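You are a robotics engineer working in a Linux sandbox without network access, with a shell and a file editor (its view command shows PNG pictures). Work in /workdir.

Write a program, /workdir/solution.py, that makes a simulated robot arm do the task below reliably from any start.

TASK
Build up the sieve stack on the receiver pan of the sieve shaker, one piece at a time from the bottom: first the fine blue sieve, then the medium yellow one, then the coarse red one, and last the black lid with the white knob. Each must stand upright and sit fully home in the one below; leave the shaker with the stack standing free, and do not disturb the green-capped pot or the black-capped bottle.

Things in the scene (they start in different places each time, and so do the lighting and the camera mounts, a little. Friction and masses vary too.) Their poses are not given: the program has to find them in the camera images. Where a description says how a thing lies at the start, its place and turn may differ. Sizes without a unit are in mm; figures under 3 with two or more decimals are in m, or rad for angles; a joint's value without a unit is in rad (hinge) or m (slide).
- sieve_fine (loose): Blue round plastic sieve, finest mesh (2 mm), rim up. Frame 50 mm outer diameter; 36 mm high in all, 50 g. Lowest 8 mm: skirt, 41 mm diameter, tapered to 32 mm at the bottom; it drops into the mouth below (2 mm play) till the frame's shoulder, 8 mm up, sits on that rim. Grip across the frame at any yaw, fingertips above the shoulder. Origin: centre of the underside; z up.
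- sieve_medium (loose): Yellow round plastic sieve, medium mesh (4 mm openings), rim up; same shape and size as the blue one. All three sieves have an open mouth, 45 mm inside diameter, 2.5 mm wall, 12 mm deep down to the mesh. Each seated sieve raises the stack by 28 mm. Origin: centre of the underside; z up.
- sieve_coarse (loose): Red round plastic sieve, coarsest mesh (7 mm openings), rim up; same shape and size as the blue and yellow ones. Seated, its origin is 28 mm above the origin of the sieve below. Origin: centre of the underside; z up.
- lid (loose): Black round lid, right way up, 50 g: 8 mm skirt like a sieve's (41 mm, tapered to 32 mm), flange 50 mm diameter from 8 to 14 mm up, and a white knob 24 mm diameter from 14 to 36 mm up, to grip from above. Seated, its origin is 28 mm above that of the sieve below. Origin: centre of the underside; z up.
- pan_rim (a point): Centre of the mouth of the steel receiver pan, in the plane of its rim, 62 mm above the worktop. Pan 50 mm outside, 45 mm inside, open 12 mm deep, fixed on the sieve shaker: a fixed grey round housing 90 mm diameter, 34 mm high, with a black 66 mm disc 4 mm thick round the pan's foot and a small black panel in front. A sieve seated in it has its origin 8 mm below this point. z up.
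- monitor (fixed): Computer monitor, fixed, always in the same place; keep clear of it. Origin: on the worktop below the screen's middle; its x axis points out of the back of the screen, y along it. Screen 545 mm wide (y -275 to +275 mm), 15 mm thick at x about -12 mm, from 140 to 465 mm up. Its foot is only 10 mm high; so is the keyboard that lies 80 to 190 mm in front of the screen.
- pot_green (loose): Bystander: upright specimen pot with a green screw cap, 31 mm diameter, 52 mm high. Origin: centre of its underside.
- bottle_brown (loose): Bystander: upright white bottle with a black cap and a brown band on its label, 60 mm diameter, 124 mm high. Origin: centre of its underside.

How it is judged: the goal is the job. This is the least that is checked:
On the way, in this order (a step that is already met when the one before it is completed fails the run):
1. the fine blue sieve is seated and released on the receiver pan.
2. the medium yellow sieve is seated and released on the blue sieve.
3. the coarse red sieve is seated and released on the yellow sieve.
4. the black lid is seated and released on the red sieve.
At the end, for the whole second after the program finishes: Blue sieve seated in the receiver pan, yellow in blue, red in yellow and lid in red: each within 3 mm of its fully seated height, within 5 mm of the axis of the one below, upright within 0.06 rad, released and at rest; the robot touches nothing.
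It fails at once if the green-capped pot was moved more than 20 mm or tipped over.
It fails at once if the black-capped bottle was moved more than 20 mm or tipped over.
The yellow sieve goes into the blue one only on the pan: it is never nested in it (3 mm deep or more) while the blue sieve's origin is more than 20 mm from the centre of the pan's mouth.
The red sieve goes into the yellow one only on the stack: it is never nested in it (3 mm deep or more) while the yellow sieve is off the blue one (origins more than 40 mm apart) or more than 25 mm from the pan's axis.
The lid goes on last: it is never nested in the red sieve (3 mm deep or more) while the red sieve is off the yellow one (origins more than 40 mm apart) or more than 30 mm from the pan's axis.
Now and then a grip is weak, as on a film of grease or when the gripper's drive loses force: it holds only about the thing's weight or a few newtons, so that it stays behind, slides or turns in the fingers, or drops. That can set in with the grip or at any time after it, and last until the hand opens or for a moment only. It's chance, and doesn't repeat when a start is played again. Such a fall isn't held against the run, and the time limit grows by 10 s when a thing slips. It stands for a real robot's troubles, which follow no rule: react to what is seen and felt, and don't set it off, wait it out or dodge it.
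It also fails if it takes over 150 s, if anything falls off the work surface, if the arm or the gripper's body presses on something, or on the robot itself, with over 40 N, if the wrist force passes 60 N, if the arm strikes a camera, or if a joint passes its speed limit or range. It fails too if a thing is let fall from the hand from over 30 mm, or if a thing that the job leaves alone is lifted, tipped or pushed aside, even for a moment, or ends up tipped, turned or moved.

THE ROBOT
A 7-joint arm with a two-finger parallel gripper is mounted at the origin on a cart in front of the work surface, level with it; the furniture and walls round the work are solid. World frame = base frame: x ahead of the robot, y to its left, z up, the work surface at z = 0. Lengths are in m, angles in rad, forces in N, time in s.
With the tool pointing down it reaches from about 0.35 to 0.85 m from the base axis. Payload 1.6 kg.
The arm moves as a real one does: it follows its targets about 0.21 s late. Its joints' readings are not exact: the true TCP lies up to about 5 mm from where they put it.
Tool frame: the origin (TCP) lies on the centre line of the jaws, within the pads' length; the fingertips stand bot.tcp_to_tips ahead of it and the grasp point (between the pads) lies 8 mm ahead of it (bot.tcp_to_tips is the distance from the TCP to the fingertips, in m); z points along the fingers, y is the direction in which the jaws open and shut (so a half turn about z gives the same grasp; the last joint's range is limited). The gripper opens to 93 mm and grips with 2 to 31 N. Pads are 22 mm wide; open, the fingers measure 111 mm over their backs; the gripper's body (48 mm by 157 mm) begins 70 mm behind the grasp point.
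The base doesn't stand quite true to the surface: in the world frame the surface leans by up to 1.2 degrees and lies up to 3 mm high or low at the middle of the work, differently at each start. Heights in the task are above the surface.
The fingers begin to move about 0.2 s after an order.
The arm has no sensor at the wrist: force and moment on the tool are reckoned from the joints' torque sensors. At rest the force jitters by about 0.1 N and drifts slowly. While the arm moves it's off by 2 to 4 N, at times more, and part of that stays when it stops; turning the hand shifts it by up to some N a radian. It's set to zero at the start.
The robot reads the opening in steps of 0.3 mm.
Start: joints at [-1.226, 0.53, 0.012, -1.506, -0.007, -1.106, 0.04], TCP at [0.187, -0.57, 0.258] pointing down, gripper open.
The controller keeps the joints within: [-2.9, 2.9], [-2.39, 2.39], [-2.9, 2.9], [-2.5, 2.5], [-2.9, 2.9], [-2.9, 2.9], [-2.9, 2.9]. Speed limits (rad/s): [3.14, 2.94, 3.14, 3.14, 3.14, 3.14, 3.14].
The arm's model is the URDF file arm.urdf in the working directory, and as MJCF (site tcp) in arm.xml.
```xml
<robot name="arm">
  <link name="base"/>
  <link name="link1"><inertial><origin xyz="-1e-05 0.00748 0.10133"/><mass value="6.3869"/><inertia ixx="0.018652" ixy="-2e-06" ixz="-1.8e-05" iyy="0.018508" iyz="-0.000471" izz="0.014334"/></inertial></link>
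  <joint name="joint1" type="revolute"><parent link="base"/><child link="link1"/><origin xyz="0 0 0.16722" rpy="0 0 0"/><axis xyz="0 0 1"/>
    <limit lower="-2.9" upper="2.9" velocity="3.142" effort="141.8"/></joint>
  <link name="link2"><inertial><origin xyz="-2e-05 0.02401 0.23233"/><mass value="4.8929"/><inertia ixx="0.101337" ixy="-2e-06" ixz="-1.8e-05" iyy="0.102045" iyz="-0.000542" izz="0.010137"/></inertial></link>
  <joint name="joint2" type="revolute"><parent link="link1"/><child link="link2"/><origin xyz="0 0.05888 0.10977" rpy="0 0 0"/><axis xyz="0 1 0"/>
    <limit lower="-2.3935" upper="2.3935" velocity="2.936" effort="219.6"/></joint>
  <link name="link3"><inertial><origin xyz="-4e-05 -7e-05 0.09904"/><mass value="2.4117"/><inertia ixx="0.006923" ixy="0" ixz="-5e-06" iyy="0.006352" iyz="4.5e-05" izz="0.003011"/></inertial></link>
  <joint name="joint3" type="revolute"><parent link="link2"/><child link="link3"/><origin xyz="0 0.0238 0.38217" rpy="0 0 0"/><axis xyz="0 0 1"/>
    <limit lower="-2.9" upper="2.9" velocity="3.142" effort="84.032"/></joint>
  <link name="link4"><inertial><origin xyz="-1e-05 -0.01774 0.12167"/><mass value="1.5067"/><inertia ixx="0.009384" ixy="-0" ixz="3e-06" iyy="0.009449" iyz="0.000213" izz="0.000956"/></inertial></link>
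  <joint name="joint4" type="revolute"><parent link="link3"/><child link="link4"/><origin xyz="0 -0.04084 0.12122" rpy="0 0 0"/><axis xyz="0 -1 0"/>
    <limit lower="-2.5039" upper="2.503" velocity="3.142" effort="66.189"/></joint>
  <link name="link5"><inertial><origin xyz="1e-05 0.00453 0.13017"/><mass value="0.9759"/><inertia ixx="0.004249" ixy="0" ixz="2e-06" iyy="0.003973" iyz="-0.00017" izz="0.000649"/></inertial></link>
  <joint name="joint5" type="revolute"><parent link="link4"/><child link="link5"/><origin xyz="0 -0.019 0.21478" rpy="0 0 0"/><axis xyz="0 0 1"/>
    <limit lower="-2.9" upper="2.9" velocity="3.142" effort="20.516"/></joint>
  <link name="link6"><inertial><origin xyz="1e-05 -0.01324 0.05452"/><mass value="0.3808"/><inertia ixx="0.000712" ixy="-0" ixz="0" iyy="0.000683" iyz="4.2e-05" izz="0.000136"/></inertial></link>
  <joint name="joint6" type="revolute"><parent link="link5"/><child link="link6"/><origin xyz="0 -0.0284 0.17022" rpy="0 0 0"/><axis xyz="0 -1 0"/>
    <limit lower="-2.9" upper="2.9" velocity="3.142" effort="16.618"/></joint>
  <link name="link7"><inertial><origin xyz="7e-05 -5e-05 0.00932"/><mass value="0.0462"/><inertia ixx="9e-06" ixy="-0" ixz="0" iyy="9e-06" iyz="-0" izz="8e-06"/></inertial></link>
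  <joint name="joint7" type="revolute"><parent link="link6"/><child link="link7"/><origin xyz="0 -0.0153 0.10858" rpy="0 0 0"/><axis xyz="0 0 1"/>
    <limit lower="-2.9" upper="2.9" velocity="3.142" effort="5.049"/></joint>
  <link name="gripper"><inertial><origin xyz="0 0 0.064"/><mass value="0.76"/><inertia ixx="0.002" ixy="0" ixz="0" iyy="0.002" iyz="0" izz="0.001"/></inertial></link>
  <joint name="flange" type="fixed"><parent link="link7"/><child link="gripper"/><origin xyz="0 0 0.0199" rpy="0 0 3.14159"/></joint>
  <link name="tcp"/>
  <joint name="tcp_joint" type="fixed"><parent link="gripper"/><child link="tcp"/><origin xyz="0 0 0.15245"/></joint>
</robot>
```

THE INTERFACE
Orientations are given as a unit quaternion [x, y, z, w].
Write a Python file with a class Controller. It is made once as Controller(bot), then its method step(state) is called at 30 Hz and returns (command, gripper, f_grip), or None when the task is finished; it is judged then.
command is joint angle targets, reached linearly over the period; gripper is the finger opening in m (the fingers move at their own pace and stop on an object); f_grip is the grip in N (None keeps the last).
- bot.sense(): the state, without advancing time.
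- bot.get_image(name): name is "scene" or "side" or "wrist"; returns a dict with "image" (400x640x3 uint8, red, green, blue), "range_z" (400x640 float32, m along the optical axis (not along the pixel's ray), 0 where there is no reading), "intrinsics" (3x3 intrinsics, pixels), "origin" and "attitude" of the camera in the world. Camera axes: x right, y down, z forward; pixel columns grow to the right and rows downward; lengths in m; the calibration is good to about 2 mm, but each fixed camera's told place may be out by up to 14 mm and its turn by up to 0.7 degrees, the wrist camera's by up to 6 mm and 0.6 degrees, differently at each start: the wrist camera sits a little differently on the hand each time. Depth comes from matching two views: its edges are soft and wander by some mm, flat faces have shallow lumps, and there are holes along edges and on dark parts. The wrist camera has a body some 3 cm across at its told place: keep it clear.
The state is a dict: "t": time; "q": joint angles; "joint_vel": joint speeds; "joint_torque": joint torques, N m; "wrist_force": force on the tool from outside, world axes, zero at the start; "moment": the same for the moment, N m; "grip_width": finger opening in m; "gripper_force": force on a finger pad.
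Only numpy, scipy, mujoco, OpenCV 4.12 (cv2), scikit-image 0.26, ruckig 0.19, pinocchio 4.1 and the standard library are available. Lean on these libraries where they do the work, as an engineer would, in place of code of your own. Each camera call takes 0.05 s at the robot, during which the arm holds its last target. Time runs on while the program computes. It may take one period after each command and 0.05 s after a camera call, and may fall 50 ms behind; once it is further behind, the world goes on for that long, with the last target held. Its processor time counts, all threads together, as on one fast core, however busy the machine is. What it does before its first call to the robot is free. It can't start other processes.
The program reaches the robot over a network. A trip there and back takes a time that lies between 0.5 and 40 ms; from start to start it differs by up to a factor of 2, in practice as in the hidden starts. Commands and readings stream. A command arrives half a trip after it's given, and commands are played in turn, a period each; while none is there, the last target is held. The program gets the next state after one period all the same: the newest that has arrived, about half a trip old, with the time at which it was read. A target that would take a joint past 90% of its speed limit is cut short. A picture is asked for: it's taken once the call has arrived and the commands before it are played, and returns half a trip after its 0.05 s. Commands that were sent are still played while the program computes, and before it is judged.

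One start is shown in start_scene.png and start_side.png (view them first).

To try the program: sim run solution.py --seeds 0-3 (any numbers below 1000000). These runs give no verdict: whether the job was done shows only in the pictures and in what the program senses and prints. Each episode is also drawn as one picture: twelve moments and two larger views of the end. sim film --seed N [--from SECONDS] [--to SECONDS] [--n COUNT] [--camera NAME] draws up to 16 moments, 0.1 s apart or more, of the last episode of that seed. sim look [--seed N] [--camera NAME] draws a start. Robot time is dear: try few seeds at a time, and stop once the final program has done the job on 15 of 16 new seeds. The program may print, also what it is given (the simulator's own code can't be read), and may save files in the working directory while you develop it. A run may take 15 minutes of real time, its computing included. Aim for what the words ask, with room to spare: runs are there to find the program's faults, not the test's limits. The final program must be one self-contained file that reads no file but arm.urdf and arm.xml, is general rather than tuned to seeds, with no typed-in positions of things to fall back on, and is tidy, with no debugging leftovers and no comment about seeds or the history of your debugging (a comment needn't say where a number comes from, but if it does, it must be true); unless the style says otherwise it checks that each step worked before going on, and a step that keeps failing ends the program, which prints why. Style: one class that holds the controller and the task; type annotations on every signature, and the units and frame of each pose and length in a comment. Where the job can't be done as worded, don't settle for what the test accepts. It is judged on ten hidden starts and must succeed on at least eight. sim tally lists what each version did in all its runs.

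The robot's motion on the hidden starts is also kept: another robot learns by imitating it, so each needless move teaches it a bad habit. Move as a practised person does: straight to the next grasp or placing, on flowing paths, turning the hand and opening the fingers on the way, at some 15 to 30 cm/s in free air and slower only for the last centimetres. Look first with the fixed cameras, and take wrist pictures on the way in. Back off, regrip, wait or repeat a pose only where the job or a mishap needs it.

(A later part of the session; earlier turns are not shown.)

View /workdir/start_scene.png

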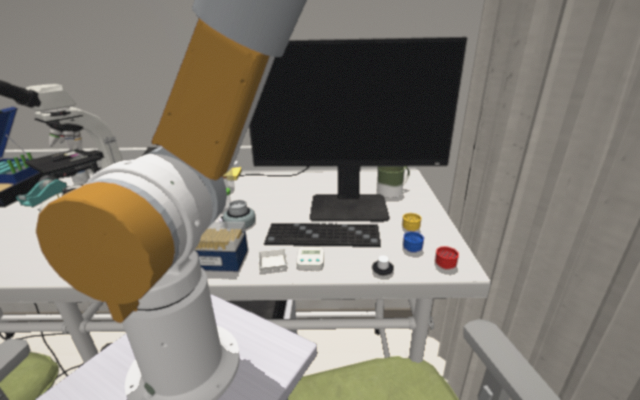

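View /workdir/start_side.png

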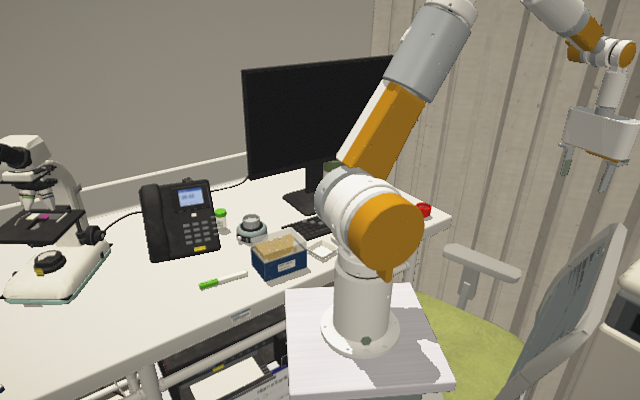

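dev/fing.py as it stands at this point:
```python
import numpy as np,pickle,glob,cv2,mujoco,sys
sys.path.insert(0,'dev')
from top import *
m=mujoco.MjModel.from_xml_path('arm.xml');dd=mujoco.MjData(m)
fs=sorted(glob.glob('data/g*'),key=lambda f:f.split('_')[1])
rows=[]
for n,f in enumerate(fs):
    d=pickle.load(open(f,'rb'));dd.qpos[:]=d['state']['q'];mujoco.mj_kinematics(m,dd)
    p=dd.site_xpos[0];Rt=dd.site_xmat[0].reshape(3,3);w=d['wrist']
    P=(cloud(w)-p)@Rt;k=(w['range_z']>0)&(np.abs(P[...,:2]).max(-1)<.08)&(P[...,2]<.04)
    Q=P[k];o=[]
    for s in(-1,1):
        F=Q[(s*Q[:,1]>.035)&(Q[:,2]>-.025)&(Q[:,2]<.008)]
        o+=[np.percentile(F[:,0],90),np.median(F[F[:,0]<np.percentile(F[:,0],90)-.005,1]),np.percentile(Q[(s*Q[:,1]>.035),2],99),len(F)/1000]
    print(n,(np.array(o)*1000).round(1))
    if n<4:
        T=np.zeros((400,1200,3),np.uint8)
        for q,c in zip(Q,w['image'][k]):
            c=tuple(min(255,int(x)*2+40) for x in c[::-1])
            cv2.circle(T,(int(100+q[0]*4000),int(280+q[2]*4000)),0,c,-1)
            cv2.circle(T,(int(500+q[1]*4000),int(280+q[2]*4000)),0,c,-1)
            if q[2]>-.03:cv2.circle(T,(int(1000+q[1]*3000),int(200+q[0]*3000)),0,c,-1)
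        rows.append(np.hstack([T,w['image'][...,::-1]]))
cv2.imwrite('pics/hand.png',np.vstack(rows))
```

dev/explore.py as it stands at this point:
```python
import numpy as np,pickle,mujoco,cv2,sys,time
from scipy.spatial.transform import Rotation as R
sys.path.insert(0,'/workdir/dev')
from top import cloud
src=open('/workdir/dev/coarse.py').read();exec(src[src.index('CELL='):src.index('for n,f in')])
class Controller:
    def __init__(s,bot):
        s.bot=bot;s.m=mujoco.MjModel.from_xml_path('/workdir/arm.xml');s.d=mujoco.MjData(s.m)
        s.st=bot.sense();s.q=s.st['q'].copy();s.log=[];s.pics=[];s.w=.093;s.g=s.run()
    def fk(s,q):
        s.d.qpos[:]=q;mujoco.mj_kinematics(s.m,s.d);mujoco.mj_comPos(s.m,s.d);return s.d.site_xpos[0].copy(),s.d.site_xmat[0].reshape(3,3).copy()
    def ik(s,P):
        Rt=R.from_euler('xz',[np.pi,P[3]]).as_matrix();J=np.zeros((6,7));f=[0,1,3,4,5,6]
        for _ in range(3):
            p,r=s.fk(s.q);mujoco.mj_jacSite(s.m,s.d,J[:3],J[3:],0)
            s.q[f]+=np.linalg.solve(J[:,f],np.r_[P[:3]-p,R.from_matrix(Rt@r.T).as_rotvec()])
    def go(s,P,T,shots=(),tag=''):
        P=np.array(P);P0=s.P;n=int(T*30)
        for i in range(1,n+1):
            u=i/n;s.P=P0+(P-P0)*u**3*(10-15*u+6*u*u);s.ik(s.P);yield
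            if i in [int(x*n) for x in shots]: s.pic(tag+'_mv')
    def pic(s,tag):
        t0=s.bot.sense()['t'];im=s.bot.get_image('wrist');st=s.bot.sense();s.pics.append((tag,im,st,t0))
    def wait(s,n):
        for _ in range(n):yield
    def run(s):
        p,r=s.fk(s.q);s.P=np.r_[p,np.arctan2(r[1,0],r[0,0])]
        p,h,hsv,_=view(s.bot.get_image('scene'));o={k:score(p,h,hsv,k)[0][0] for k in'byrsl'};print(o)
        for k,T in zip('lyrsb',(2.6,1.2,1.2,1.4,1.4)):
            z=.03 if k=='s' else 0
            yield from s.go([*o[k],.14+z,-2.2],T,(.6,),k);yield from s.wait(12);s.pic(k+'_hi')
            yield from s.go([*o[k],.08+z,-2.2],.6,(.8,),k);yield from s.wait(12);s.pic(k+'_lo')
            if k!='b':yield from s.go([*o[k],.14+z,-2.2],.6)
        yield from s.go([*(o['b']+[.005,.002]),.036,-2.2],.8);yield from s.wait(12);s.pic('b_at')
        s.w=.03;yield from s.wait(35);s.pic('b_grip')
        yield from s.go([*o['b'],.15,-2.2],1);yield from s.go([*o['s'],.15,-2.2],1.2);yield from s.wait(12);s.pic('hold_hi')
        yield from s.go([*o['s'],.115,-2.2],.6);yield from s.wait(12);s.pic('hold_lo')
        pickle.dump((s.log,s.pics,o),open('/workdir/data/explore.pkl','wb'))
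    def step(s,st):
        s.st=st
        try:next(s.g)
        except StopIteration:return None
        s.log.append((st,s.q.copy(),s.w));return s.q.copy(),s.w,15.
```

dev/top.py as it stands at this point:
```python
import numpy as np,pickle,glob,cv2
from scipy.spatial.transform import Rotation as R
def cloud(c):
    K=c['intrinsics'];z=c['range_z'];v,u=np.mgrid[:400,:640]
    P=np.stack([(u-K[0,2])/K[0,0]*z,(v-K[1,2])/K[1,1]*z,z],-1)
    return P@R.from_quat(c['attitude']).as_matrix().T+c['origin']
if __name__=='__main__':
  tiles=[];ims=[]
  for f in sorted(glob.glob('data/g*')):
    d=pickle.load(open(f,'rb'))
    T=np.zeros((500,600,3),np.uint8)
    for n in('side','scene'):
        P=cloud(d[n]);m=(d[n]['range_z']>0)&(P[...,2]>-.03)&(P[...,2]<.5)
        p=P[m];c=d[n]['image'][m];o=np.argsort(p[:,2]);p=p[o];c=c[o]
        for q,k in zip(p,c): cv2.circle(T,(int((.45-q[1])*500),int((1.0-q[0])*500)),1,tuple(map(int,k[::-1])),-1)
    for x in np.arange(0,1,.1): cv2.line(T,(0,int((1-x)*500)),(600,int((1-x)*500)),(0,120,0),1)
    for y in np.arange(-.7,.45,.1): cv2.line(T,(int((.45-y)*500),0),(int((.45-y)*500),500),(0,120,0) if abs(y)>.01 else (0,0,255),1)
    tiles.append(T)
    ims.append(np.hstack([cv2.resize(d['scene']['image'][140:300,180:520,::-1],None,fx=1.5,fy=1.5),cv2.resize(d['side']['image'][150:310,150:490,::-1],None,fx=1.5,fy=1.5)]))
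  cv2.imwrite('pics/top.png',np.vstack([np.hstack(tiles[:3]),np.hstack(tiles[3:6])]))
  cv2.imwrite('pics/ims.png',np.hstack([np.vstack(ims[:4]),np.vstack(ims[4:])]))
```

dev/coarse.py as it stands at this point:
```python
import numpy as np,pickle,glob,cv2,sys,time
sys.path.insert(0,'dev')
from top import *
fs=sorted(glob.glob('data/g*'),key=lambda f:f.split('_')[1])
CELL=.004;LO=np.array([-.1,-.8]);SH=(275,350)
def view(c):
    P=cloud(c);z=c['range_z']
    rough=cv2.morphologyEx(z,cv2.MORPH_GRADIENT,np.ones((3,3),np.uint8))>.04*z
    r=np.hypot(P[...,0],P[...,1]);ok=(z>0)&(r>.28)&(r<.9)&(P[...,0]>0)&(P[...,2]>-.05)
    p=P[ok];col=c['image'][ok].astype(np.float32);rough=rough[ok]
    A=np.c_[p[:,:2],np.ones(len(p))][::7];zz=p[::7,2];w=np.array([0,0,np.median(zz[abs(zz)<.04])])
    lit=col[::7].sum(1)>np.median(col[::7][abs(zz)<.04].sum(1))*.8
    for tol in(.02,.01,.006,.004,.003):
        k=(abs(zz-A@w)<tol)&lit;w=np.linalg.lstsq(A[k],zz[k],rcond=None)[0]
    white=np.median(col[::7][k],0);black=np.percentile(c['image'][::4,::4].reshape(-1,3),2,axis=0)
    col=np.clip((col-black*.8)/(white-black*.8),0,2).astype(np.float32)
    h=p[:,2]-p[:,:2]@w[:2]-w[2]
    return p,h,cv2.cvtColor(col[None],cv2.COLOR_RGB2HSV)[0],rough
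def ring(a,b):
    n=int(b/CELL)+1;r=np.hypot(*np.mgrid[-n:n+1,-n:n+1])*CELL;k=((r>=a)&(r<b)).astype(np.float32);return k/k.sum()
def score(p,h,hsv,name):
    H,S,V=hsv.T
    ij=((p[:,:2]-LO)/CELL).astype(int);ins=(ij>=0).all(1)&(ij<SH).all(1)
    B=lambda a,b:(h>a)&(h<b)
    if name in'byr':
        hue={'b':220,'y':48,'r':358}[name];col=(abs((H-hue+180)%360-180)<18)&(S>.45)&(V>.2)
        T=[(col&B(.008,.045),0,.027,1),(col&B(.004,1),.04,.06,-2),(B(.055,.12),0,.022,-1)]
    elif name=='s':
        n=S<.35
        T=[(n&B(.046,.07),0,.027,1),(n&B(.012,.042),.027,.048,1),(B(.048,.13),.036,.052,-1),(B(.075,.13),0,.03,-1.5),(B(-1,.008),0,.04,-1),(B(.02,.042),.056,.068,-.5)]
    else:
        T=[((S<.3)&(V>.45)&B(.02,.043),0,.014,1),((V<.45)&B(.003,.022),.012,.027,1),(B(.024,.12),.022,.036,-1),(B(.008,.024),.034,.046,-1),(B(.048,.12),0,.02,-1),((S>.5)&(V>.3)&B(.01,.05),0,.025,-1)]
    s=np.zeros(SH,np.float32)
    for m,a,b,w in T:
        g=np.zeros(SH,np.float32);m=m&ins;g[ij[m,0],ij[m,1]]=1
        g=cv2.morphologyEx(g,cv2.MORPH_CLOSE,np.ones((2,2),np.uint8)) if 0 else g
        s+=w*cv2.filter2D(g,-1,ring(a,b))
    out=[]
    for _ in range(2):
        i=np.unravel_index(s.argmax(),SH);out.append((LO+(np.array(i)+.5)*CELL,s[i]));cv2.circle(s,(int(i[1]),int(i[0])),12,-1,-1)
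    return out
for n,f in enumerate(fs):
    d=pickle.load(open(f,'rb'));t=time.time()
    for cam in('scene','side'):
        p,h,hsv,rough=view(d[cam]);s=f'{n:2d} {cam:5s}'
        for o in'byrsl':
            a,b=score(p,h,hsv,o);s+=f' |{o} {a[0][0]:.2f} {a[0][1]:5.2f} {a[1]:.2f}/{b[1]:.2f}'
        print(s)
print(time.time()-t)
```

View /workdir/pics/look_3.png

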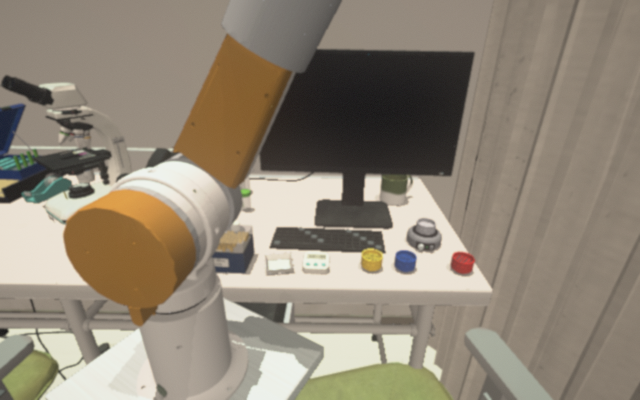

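```bash
cd /workdir; python - <<'E'
import glob,pickle
for f in sorted(glob.glob('data/g*'),key=lambda f:f.split('_')[1])[:8]: print(pickle.load(open(f,'rb'))['scene']['origin'])
E
sed -i "s/            z=.03 if k=='s' else 0/            if o[k][1]>0: continue\n            z=.03 if k=='s' else 0/" dev/explore.py
```

```text
[-0.23025845 -0.39770085  0.47426103]
[-0.19369402 -0.37595197  0.49004638]
[-0.22590885 -0.38032837  0.46934661]
[-0.2211733  -0.40258259  0.4808935 ]
[-0.20472707 -0.36737447  0.51975849]
[-0.19440288 -0.36437818  0.51820736]
[-0.21044779 -0.37267848  0.47302737]
[-0.24181128 -0.391547    0.46219475]
```

```bash
cd /workdir; sim run dev/explore.py --seeds 2; cat > dev/ex2.py <<'E'
import numpy as np,pickle,cv2,sys
sys.path.insert(0,'dev')
from top import *
log,pics,o=pickle.load(open('data/explore.pkl','rb'))
t=np.array([l[0]['t'] for l in log]);q=np.array([l[0]['q'] for l in log]);c=np.array([l[1] for l in log])
for i in range(0,100,3):print(i,t[i].round(3),c[i,0].round(3),q[i,0].round(3),log[i][0]['wrist_force'].round(1))
for i,l in enumerate(log):
    if l[2]<.05 and log[i-30][2]>.05:print(l[0]['t'],l[0]['grip_width'],l[0]['gripper_force'])
for tag,im,st,t0 in pics:print(tag,round(t0,3),round(st['t'],3),st['wrist_force'].round(1))
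ts=[]
for tag,im,st,t0 in pics:
    if 'mv' in tag and tag[0]!='l':continue
    a=im['image'][...,::-1].copy();cv2.putText(a,tag,(10,30),0,1,(0,0,255),2);ts.append(a)
while len(ts)%3:ts.append(ts[0]*0)
cv2.imwrite('pics/ims.png',np.vstack([np.hstack(ts[i:i+3]) for i in range(0,len(ts),3)]))
E
python dev/ex2.py
```

View /workdir/pics/ims.png

```text
seed 2: ran (23.16 s, 0.1 s of it while the program computed)
  peaks (forces smoothed over 0.04 s; joint_speed as a share of its limit): {'wrist_N': 2.35, 'joint_speed': 0.39}
  printed:
    {'b': array([ 0.438, -0.226]), 'y': array([ 0.394, -0.122]), 'r': array([0.35 , 0.254]), 's': array([ 0.594, -0.198]), 'l': array([ 0.514, -0.286])}
seed 2 drawn, picture: /workdir/pics/film_29_2.png
1 run
0 0.0 -1.226 -1.226 [0. 0. 0.]
3 0.267 -1.225 -1.226 [ 0.  -0.1 -0. ]
6 0.367 -1.221 -1.226 [-0.1 -0.  -0. ]
9 0.467 -1.214 -1.226 [-0.   0.1  0.1]
12 0.567 -1.202 -1.224 [-0.4 -0.3  0.4]
15 0.667 -1.183 -1.219 [ 0.1 -0.1  0.1]
18 0.767 -1.159 -1.209 [-0.  -0.6  0.2]
21 0.867 -1.128 -1.194 [-0.8 -1.   0.2]
24 0.967 -1.091 -1.174 [-0.8 -1.2  0.5]
27 1.067 -1.048 -1.148 [-0.7 -1.7  1.4]
30 1.167 -1.0 -1.115 [-1.  -2.1  1.3]
33 1.267 -0.947 -1.077 [-0.3 -0.2  0.6]
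36 1.367 -0.892 -1.032 [-0.1 -1.1  0.2]
39 1.467 -0.836 -0.984 [ 0.1 -1.8 -0.4]
42 1.567 -0.78 -0.931 [-0.8 -1.9  0.3]
45 1.667 -0.726 -0.876 [-1.7 -2.2  0. ]
48 1.858 -0.676 -0.773 [ 0.3 -0.9 -1.2]
51 1.958 -0.631 -0.739 [-1.  -1.  -0.2]
54 2.058 -0.591 -0.704 [-1.  -2.3 -0.4]
57 2.158 -0.558 -0.662 [-1.3 -1.8  0.1]
60 2.258 -0.531 -0.621 [-2.1 -1.2  0.6]
63 2.358 -0.51 -0.584 [-1.2 -1.6  0.4]
66 2.458 -0.496 -0.552 [-1.2 -1.7 -0.7]
69 2.558 -0.486 -0.527 [-1.  -0.9 -1.2]
72 2.658 -0.482 -0.508 [-1.1 -1.8 -0.2]
75 2.758 -0.48 -0.495 [-0.3 -1.3  0.4]
78 2.858 -0.48 -0.487 [-0.9 -1.6  0.1]
81 2.958 -0.48 -0.483 [-1.  -1.4 -0.4]
84 3.058 -0.48 -0.482 [-1.  -1.8 -0.3]
87 3.158 -0.48 -0.481 [-0.9 -1.8 -0.2]
90 3.258 -0.48 -0.481 [-0.9 -1.9 -0.2]
93 3.442 -0.48 -0.48 [-0.7 -1.9 -0.1]
96 3.542 -0.48 -0.48 [-0.8 -1.9  0.1]
99 3.642 -0.48 -0.48 [-0.5 -1.8  1.2]
16.7333 0.093121 0.0
16.8583 0.093121 0.0
16.8917 0.093121 0.0
16.925 0.093121 0.0
16.9583 0.093121 0.0
16.9917 0.093121 0.0
17.025 0.093121 0.0
17.0583 0.093121 0.0
17.0917 0.08960699999999999 0.0
17.125 0.08282999999999999 0.0
17.1583 0.07454699999999999 0.0
17.1917 0.06526 0.005012840172184951
17.225 0.055721999999999994 0.04389097790408414
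17.2583 0.049447 14.863405312908071
17.2917 0.049196 14.828074005708913
17.325 0.049196 14.828942343810922
17.3583 0.049196 14.828798435155477
17.3917 0.049196 14.828970286107506
17.425 0.049196 14.82890725867037
17.4583 0.049196 14.828843597460946
17.4917 0.049196 14.828828678764694
17.525 0.049196 14.829104134732916
17.5583 0.049196 14.829013560301973
17.5917 0.049196 14.82911389801302
17.625 0.049196 14.82896964000247
17.6583 0.049196 14.829055895243073
17.6917 0.049196 14.830790459709533
17.725 0.049196 14.832322153852147
17.7583 0.049196 14.832479933575087
17.7917 0.049196 14.832406958958018
l_mv 1.7 1.792 [-1.6 -1.7 -0.7]
l_hi 3.258 3.342 [-0.8 -1.9 -0.1]
l_mv 3.808 3.892 [-0.8 -1.3  1.1]
l_lo 4.425 4.508 [-0.1 -1.4  1.8]
y_mv 5.808 5.9 [-1.6 -1.1  0.5]
y_hi 6.8 6.883 [-0.8 -2.1 -0.5]
y_mv 7.35 7.433 [-1.  -0.8  0.4]
y_lo 7.967 8.05 [-1.6 -1.4 -0.1]
s_mv 9.483 9.575 [-2.7 -1.8  0.4]
s_hi 10.542 10.625 [-1.2 -1.8 -1.4]
s_mv 11.092 11.175 [-0.3 -1.4  0.2]
s_lo 11.708 11.792 [-1.2 -1.9  1.1]
b_mv 13.225 13.317 [-0.5 -1.1  0.3]
b_hi 14.283 14.367 [ 0.5 -1.1 -1. ]
b_mv 14.833 14.917 [-1.  -1.4 -0.1]
b_lo 15.45 15.533 [-1.9 -0.3  0.8]
b_at 16.733 16.825 [-0.8 -1.2  0.2]
b_grip 17.992 18.075 [-0.4 -1.   2.1]
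hold_hi 20.675 20.758 [-1.7 -1.6 -1.7]
hold_lo 21.758 21.842 [-0.9 -1.3 -0.4]
```

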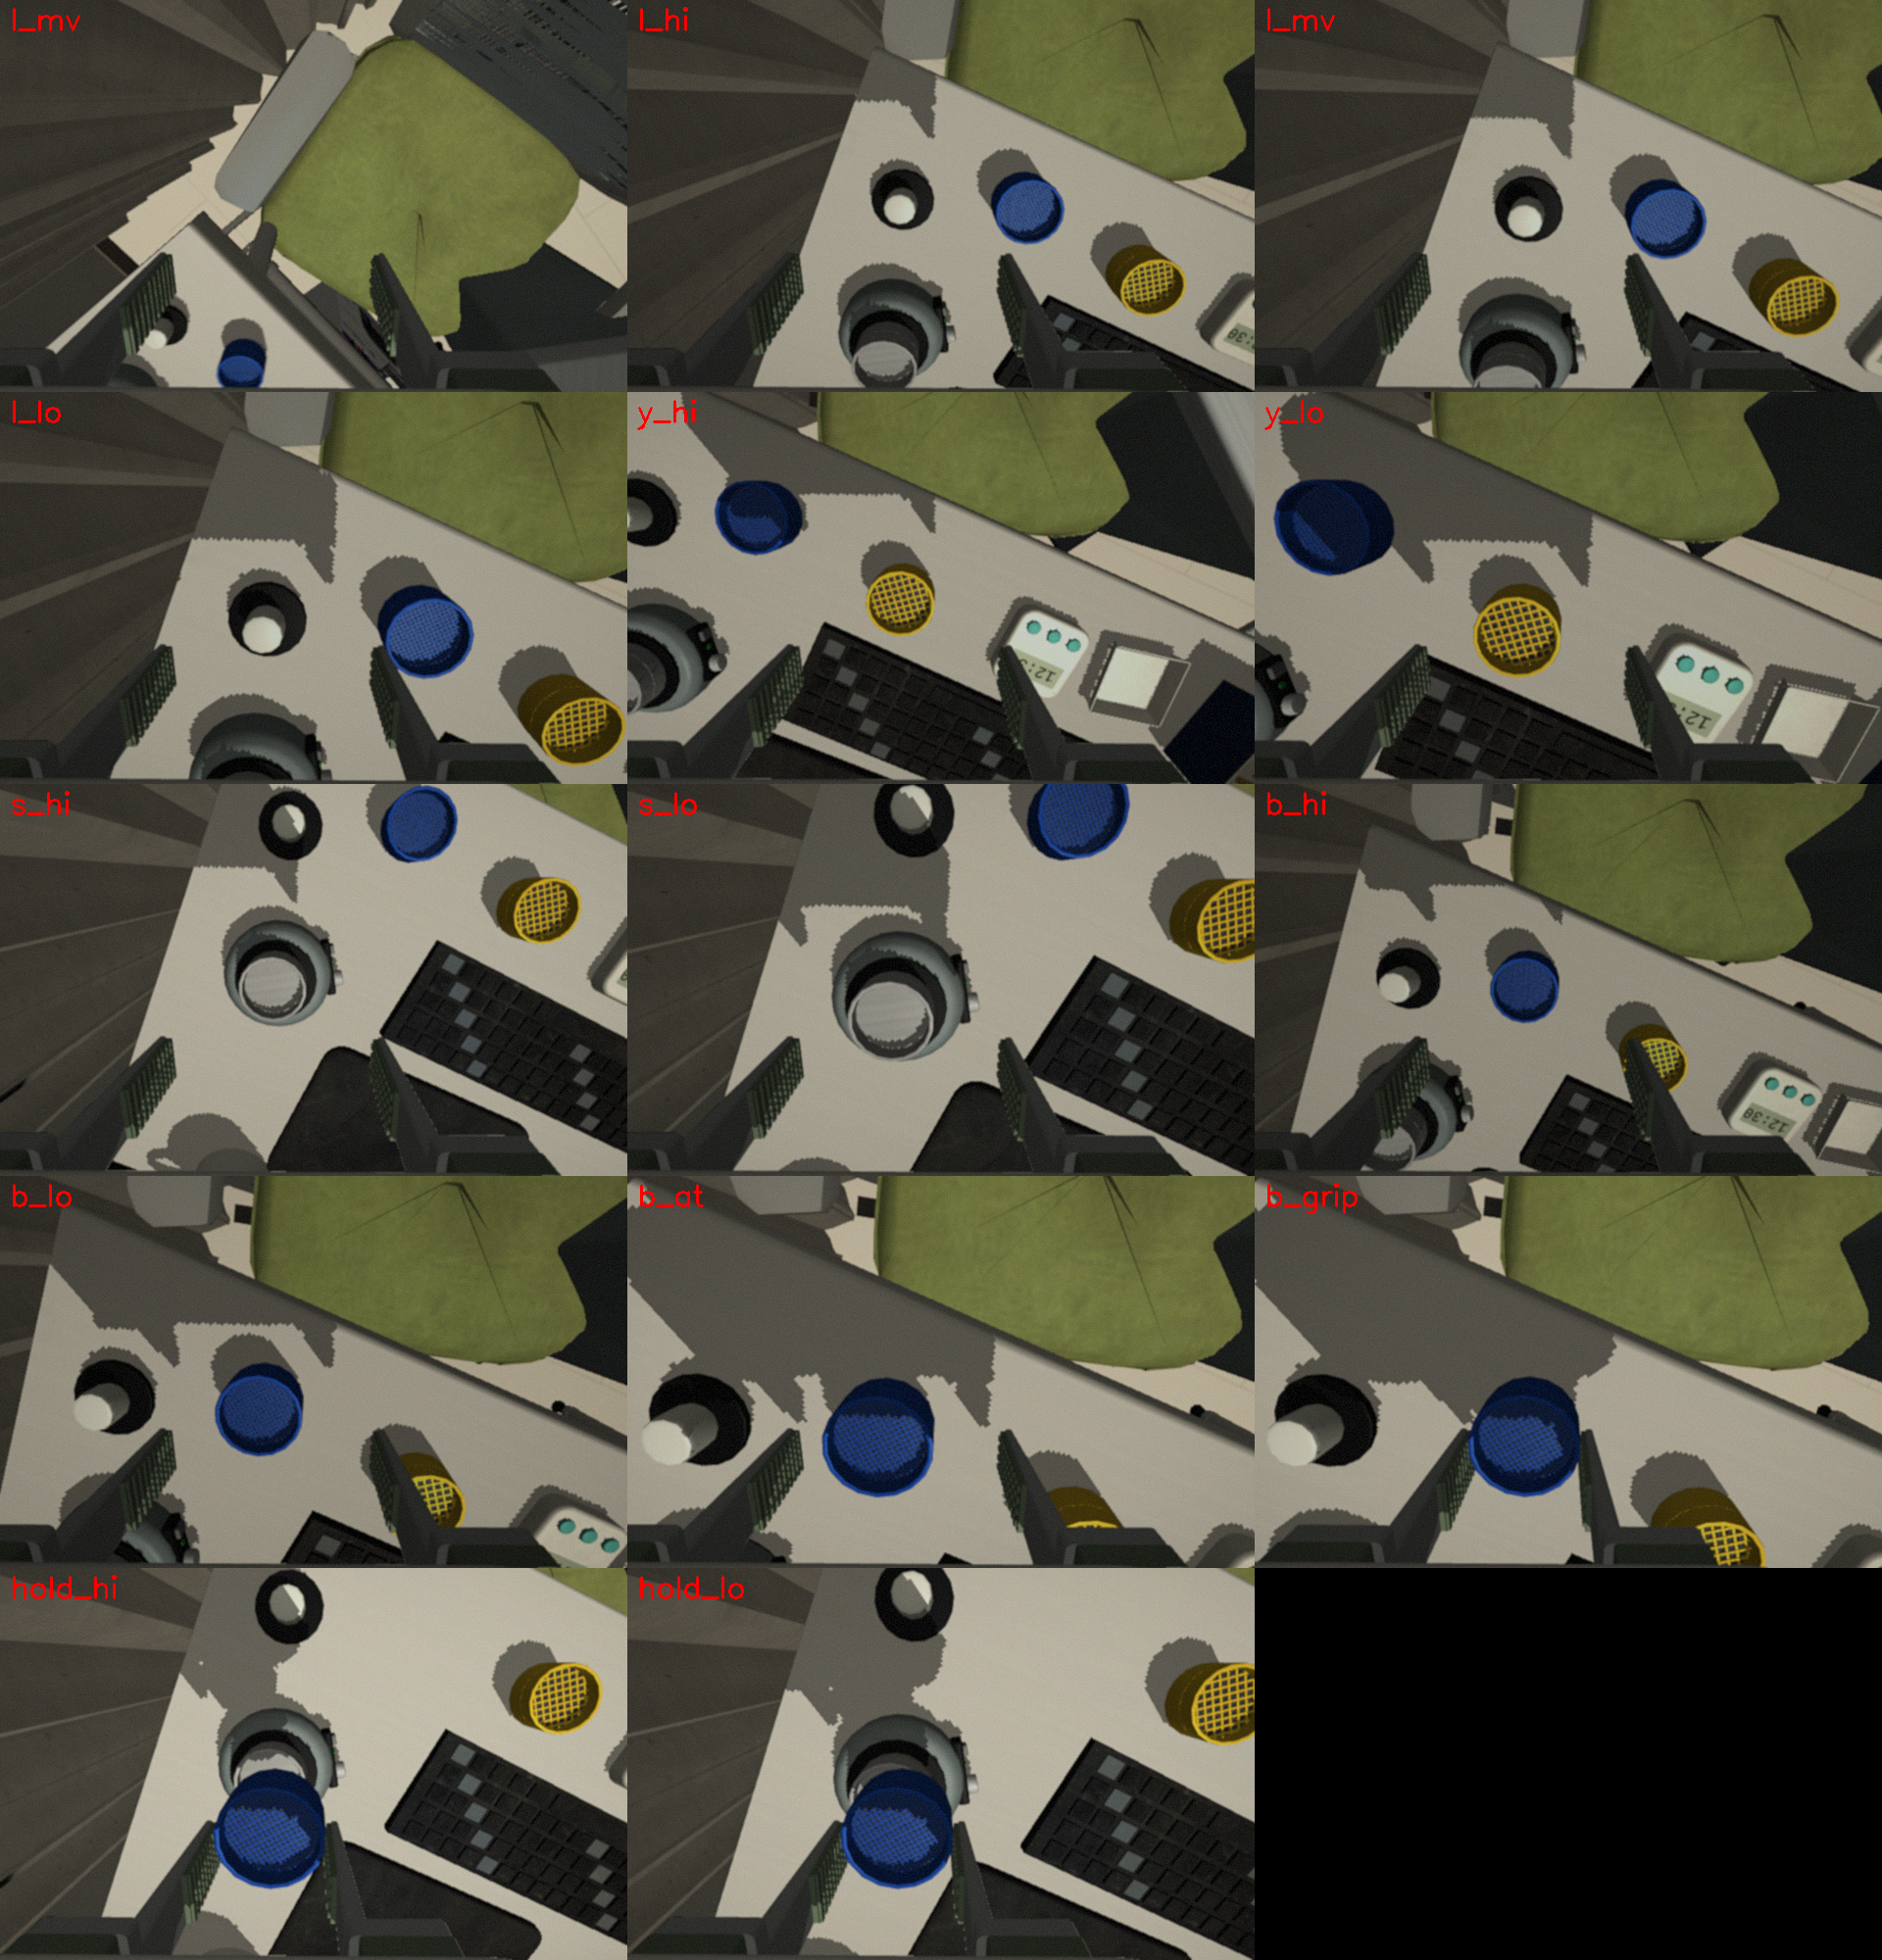

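```bash
cd /workdir; cat > dev/ex3.py <<'E'
import numpy as np,pickle,cv2,sys
sys.path.insert(0,'dev')
from top import *
from scipy.optimize import least_squares
log,pics,o=pickle.load(open('data/explore.pkl','rb'))
PR={'b':[(0,24),(22.5,24),(22.5,36),(25,36),(25,8),(20.5,8)],'l':[(0,36),(12,36),(12,14),(25,14),(25,8)],'s':[(0,50),(22.5,50),(22.5,62),(25,62),(25,38),(33,38),(33,34),(45,34),(45,0)]}
PR['y']=PR['b']
def dist(r,h,pr):
    pr=np.array(pr)/1000;a=pr[:-1];e=np.diff(pr,axis=0);X=np.c_[r,h][:,None]-a
    t=np.clip((X*e).sum(-1)/(e*e).sum(-1),0,1);return np.linalg.norm(X-t[...,None]*e,axis=-1).min(1)
ts=[]
for tag,im,st,t0 in pics[1:]:
    k=tag[0] if tag[0]!='h' else 's'
    P=cloud(im);m=(im['range_z']>0)&(np.linalg.norm(P[...,:2]-o[k],axis=-1)<(.06 if k=='s' else .04))&(P[...,2]<.07)&(P[...,2]>-.02)
    p=P[m];c=im['image'][m];f=p[p[:,2]>.008][::3]
    x=np.r_[o[k],0]
    for sc in(.004,.001):x=least_squares(lambda x:dist(np.hypot(*(f[:,:2]-x[:2]).T),f[:,2]-x[2],PR[k]),x,loss='cauchy',f_scale=sc,x_scale=.01).x
    print(tag,(x*1000).round(1))
    T=np.full((480,380,3),(90,60,90),np.uint8)
    cv2.polylines(T,[np.array([(r*7,450-h*7) for r,h in PR[k]],np.int32)],False,(0,0,255))
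    for q,cc in zip(p-x,c):cv2.circle(T,(int(np.hypot(*q[:2])*7000),int(450-q[2]*7000)),0,tuple(int(min(255,v*1.5)) for v in cc[::-1].astype(int)))
    cv2.putText(T,tag,(200,30),0,1,(0,0,255),2)
    if 'mv' not in tag:ts.append(T)
ts=ts[:10]+ts[-2:];ts+=[ts[0]*0]*3
cv2.imwrite('pics/ims.png',np.vstack([np.hstack(ts[i:i+4]) for i in range(0,12,4)]))
t=np.array([l[0]['t'] for l in log]);q=np.array([l[0]['q'] for l in log]);c=np.array([l[1] for l in log])
print(np.abs(q[-1]-c[-1]).round(4))
E
python dev/ex3.py
```

View /workdir/pics/ims.png

```text
l_hi [ 524.4 -285.7   -8.5]
l_mv [ 524.4 -285.8   -8.4]
l_lo [ 524.6 -285.7   -8.3]
y_mv [ 403.8 -120.4   -3.3]
y_hi [ 404.  -120.8   -4.5]
y_mv [ 404.5 -120.4   -4.5]
y_lo [ 404.6 -121.1   -4.4]
s_mv [ 602.8 -197.6   -8.1]
s_hi [ 602.4 -197.8   -7.2]
s_mv [ 602.6 -198.1   -7.1]
s_lo [ 602.7 -198.4   -7. ]
b_mv [ 447.7 -228.4   -5.7]
b_hi [ 448.3 -227.9   -6.1]
b_mv [ 448.5 -228.    -6.1]
b_lo [ 448.5 -228.4   -6. ]
b_at [ 448.9 -228.5   -5.9]
b_grip [ 441.3 -224.    -5.6]
hold_hi [ 602.5 -197.4   -7.4]
hold_lo [ 602.4 -197.8   -7.5]
[0.     0.0007 0.     0.0006 0.     0.0009 0.    ]
```

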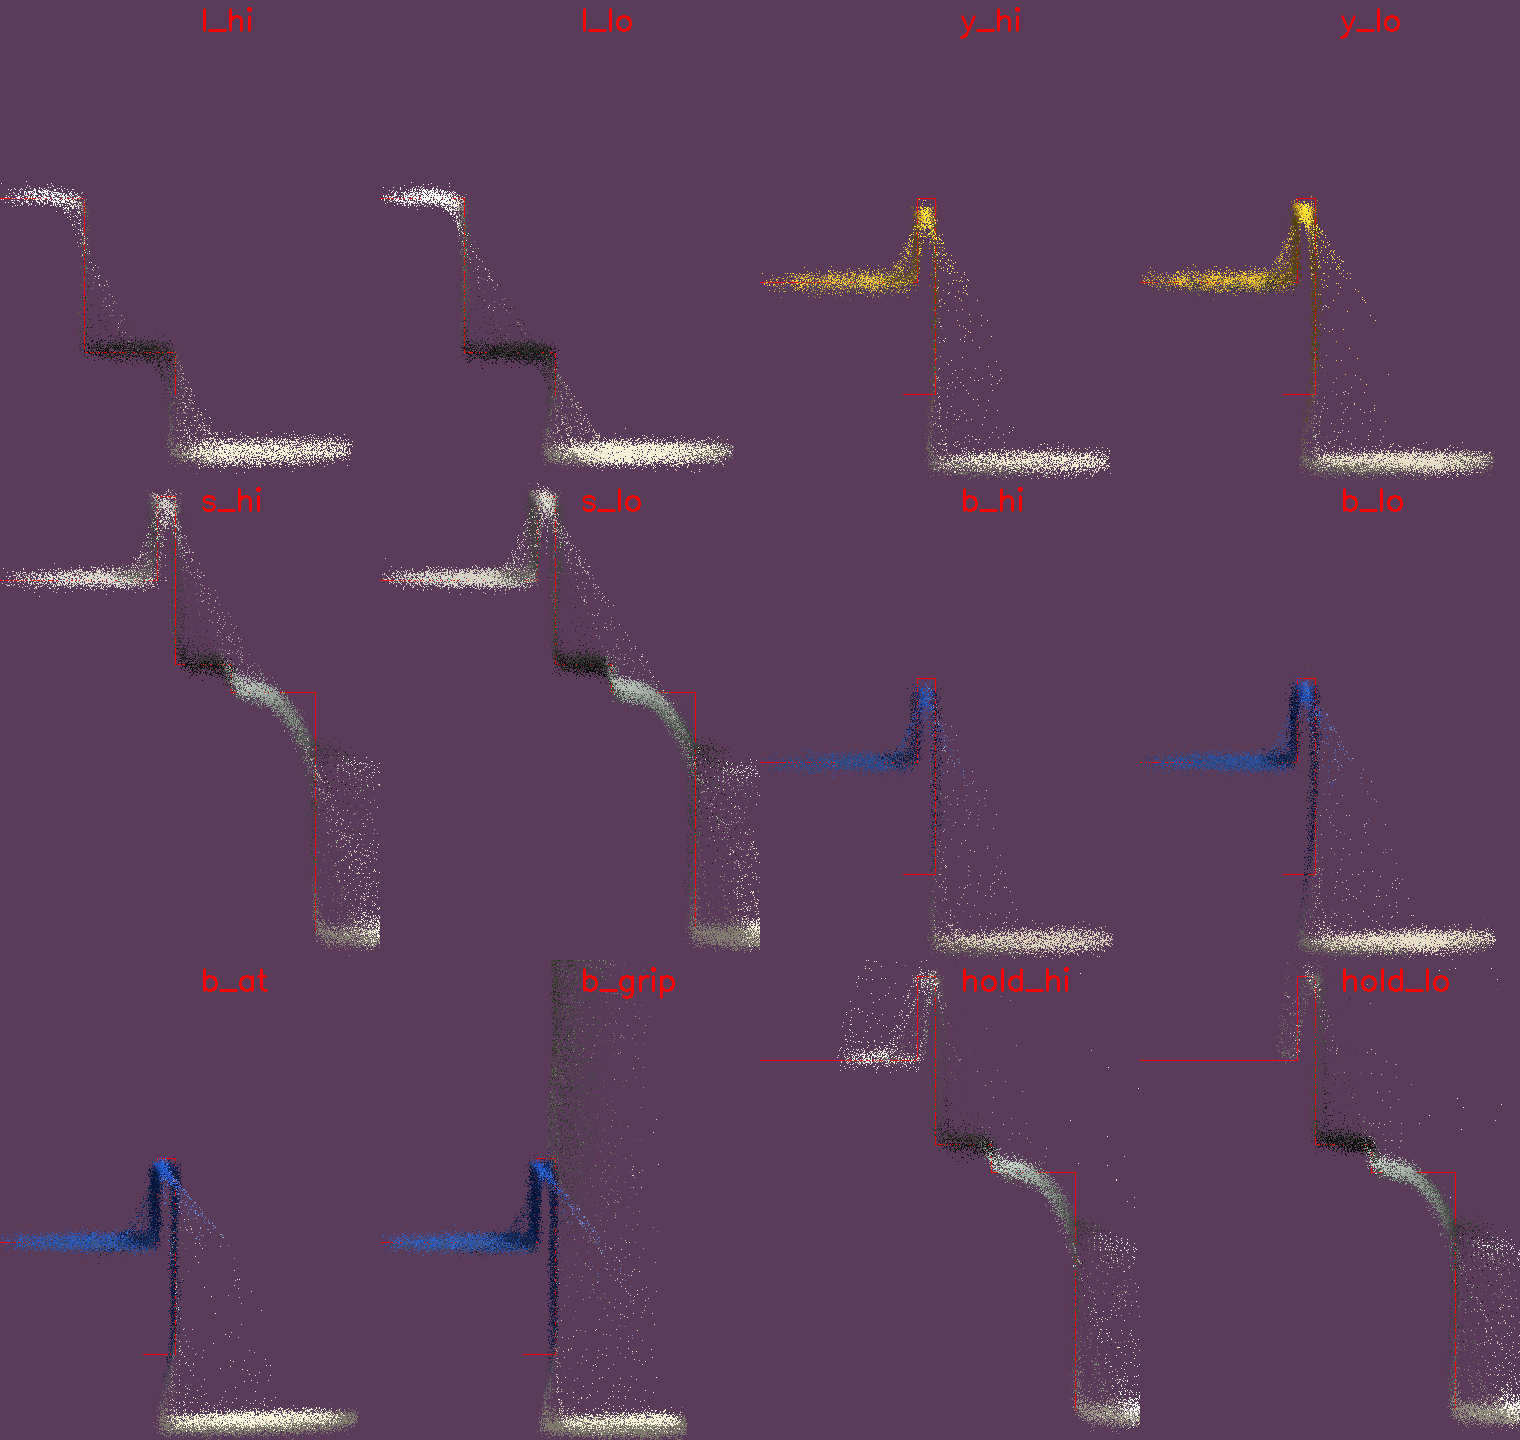

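```bash
cd /workdir; cat > dev/mon.py <<'E'
import numpy as np,pickle,glob,cv2,sys,mujoco
sys.path.insert(0,'dev')
from top import *
src=open('/workdir/dev/coarse.py').read();exec(src[src.index('fs='):src.index('for n,f in')])
for n,f in enumerate(fs):
    d=pickle.load(open(f,'rb'));p,h,hsv,rough=view(d['scene'])
    m=(h>.2)&(h<.44)&(p[:,0]>.45)&(p[:,1]>-.3)&(p[:,1]<.3)&~rough&(hsv[:,2]<.3)
    q=p[m,:2];c=q.mean(0);u=np.linalg.svd(q-c,full_matrices=False)[2];nn=u[1]*np.sign(u[1,0]);t=np.array([-nn[1],nn[0]])
    s=f'{n} n={nn.round(3)} d={c@nn:.3f} t=[{np.percentile(q@t,.2):.3f},{np.percentile(q@t,99.8):.3f}]'
    for o in'byrsl':
        a=score(p,h,hsv,o)[0][0]+[.007,0];dd=(c-a)@nn
        if dd<.13 and a[1]<-.1:s+=f' {o}:{dd:.3f},{a@t:.2f}'
    print(s)
m=mujoco.MjModel.from_xml_path('arm.xml');dd=mujoco.MjData(m)
d=pickle.load(open(fs[0],'rb'));cv2.imwrite('pics/ims.png',cv2.resize(d['side']['image'][:220,480:,::-1],None,fx=4,fy=4))
E
python dev/mon.py; sim film --seed 2 --from 10 --to 12 --n 2 --camera scene
```

View /workdir/pics/film_29_2.png

```text
0 n=[0.883 0.469] d=0.532 t=[-0.537,-0.009] s:0.094,-0.46
1 n=[0.882 0.472] d=0.548 t=[-0.550,-0.026] y:0.120,-0.51
2 n=[0.881 0.472] d=0.536 t=[-0.535,-0.011] r:0.081,-0.48
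3 n=[0.886 0.464] d=0.530 t=[-0.551,-0.026] s:0.121,-0.44
4 n=[0.879 0.476] d=0.538 t=[-0.540,-0.027] s:0.087,-0.48
5 n=[0.879 0.477] d=0.544 t=[-0.541,-0.027]
6 n=[0.88  0.475] d=0.540 t=[-0.547,-0.023]
7 n=[0.886 0.464] d=0.536 t=[-0.542,-0.016]
8 n=[0.88  0.476] d=0.531 t=[-0.539,-0.035]
9 n=[0.885 0.465] d=0.546 t=[-0.544,-0.020] s:0.060,-0.48
10 n=[0.883 0.469] d=0.549 t=[-0.547,-0.042] s:0.122,-0.47
11 n=[0.882 0.471] d=0.538 t=[-0.537,-0.032] r:0.123,-0.42
12 n=[0.885 0.465] d=0.537 t=[-0.540,-0.015]
13 n=[0.884 0.467] d=0.534 t=[-0.535,-0.017]
14 n=[0.881 0.473] d=0.537 t=[-0.529,-0.009] l:0.045,-0.48
15 n=[0.887 0.462] d=0.531 t=[-0.550,-0.026] s:0.050,-0.47
16 n=[0.88  0.475] d=0.544 t=[-0.538,-0.012] s:0.100,-0.46
17 n=[0.884 0.467] d=0.546 t=[-0.538,-0.018] r:0.076,-0.48
18 n=[0.888 0.461] d=0.536 t=[-0.544,-0.026] r:0.039,-0.46
19 n=[0.88  0.475] d=0.530 t=[-0.532,-0.006] y:0.080,-0.47
20 n=[0.887 0.463] d=0.534 t=[-0.540,-0.023]
21 n=[0.882 0.471] d=0.540 t=[-0.546,-0.037] s:0.112,-0.45
22 n=[0.884 0.468] d=0.536 t=[-0.534,-0.028]
23 n=[0.885 0.466] d=0.531 t=[-0.535,-0.014] s:0.054,-0.48
24 n=[0.881 0.473] d=0.535 t=[-0.531,-0.007]
25 n=[0.887 0.462] d=0.539 t=[-0.549,-0.024] s:0.098,-0.47
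26 n=[0.88  0.475] d=0.543 t=[-0.528,-0.021] s:0.068,-0.49
27 n=[0.884 0.468] d=0.542 t=[-0.536,-0.014] l:0.055,-0.49
picture: /workdir/pics/part_0_2.png
```

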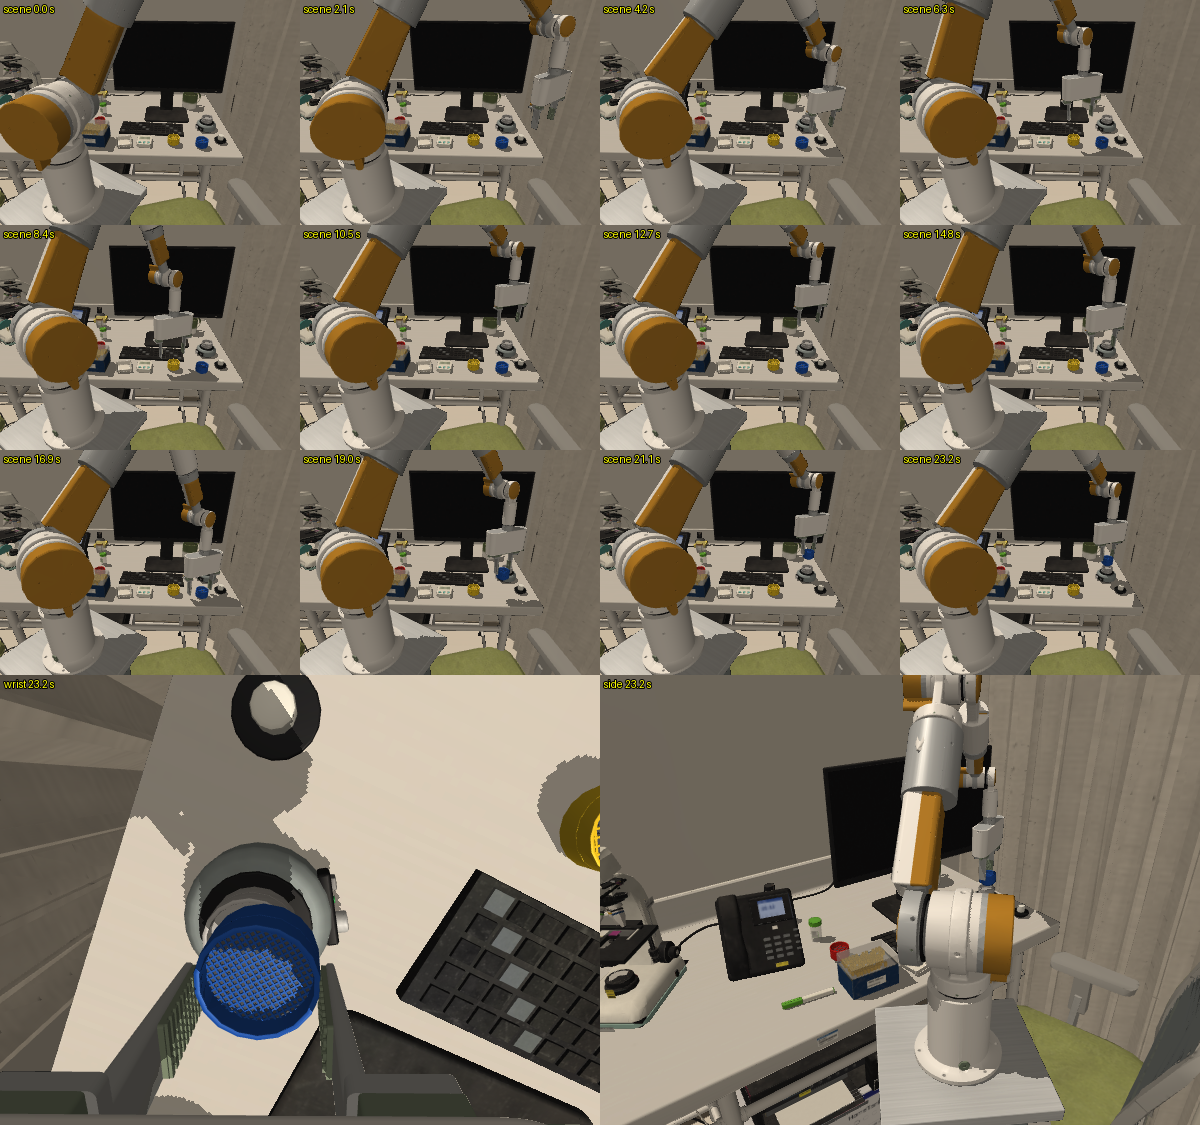

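```bash
cd /workdir; cat > dev/fing.py <<'E'
import numpy as np,pickle,glob,cv2,mujoco,sys
sys.path.insert(0,'dev')
from top import *
m=mujoco.MjModel.from_xml_path('arm.xml');dd=mujoco.MjData(m)
O=[]
for f in glob.glob('data/g*'):
    d=pickle.load(open(f,'rb'));dd.qpos[:]=d['state']['q'];mujoco.mj_kinematics(m,dd)
    p=dd.site_xpos[0];Rt=dd.site_xmat[0].reshape(3,3);w=d['wrist'];z=w['range_z']
    P=(cloud(w)-p)@Rt;k=(z>0)&(np.abs(P[...,:2]).max(-1)<.08)&(P[...,2]<.04)&(cv2.morphologyEx(z,cv2.MORPH_GRADIENT,np.ones((3,3),np.uint8))<.04*z)
    Q=P[k];o=[]
    for s in(-1,1):
        S=Q[s*Q[:,1]>.035];F=S[(S[:,2]>-.017)&(S[:,2]<.005)];x=np.percentile(F[:,0],90);y=np.median(F[F[:,0]<x-.005,1])
        pad=S[(abs(S[:,1]-y)<.001)&(S[:,0]<x-.003)]
        o.append([x,y,np.percentile(pad[:,2],3),np.percentile(S[:,2],99.5)])
    O.append(np.mean(o,0))
O=np.array(O)*1000;print(O.mean(0),O.std(0),O.min(0),O.max(0),np.std(O[:,2]-O[:,3]))
E
python dev/fing.py
```

```text
[  8.99683259   0.22185331 -26.65873067  10.32824192] [2.54750901 2.35315932 2.59231769 2.37938417] [  4.83225254  -4.56020113 -30.81190641   6.64266724] [ 14.14251394   4.16907308 -21.27017334  14.82940263] 0.6028706468948051
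```

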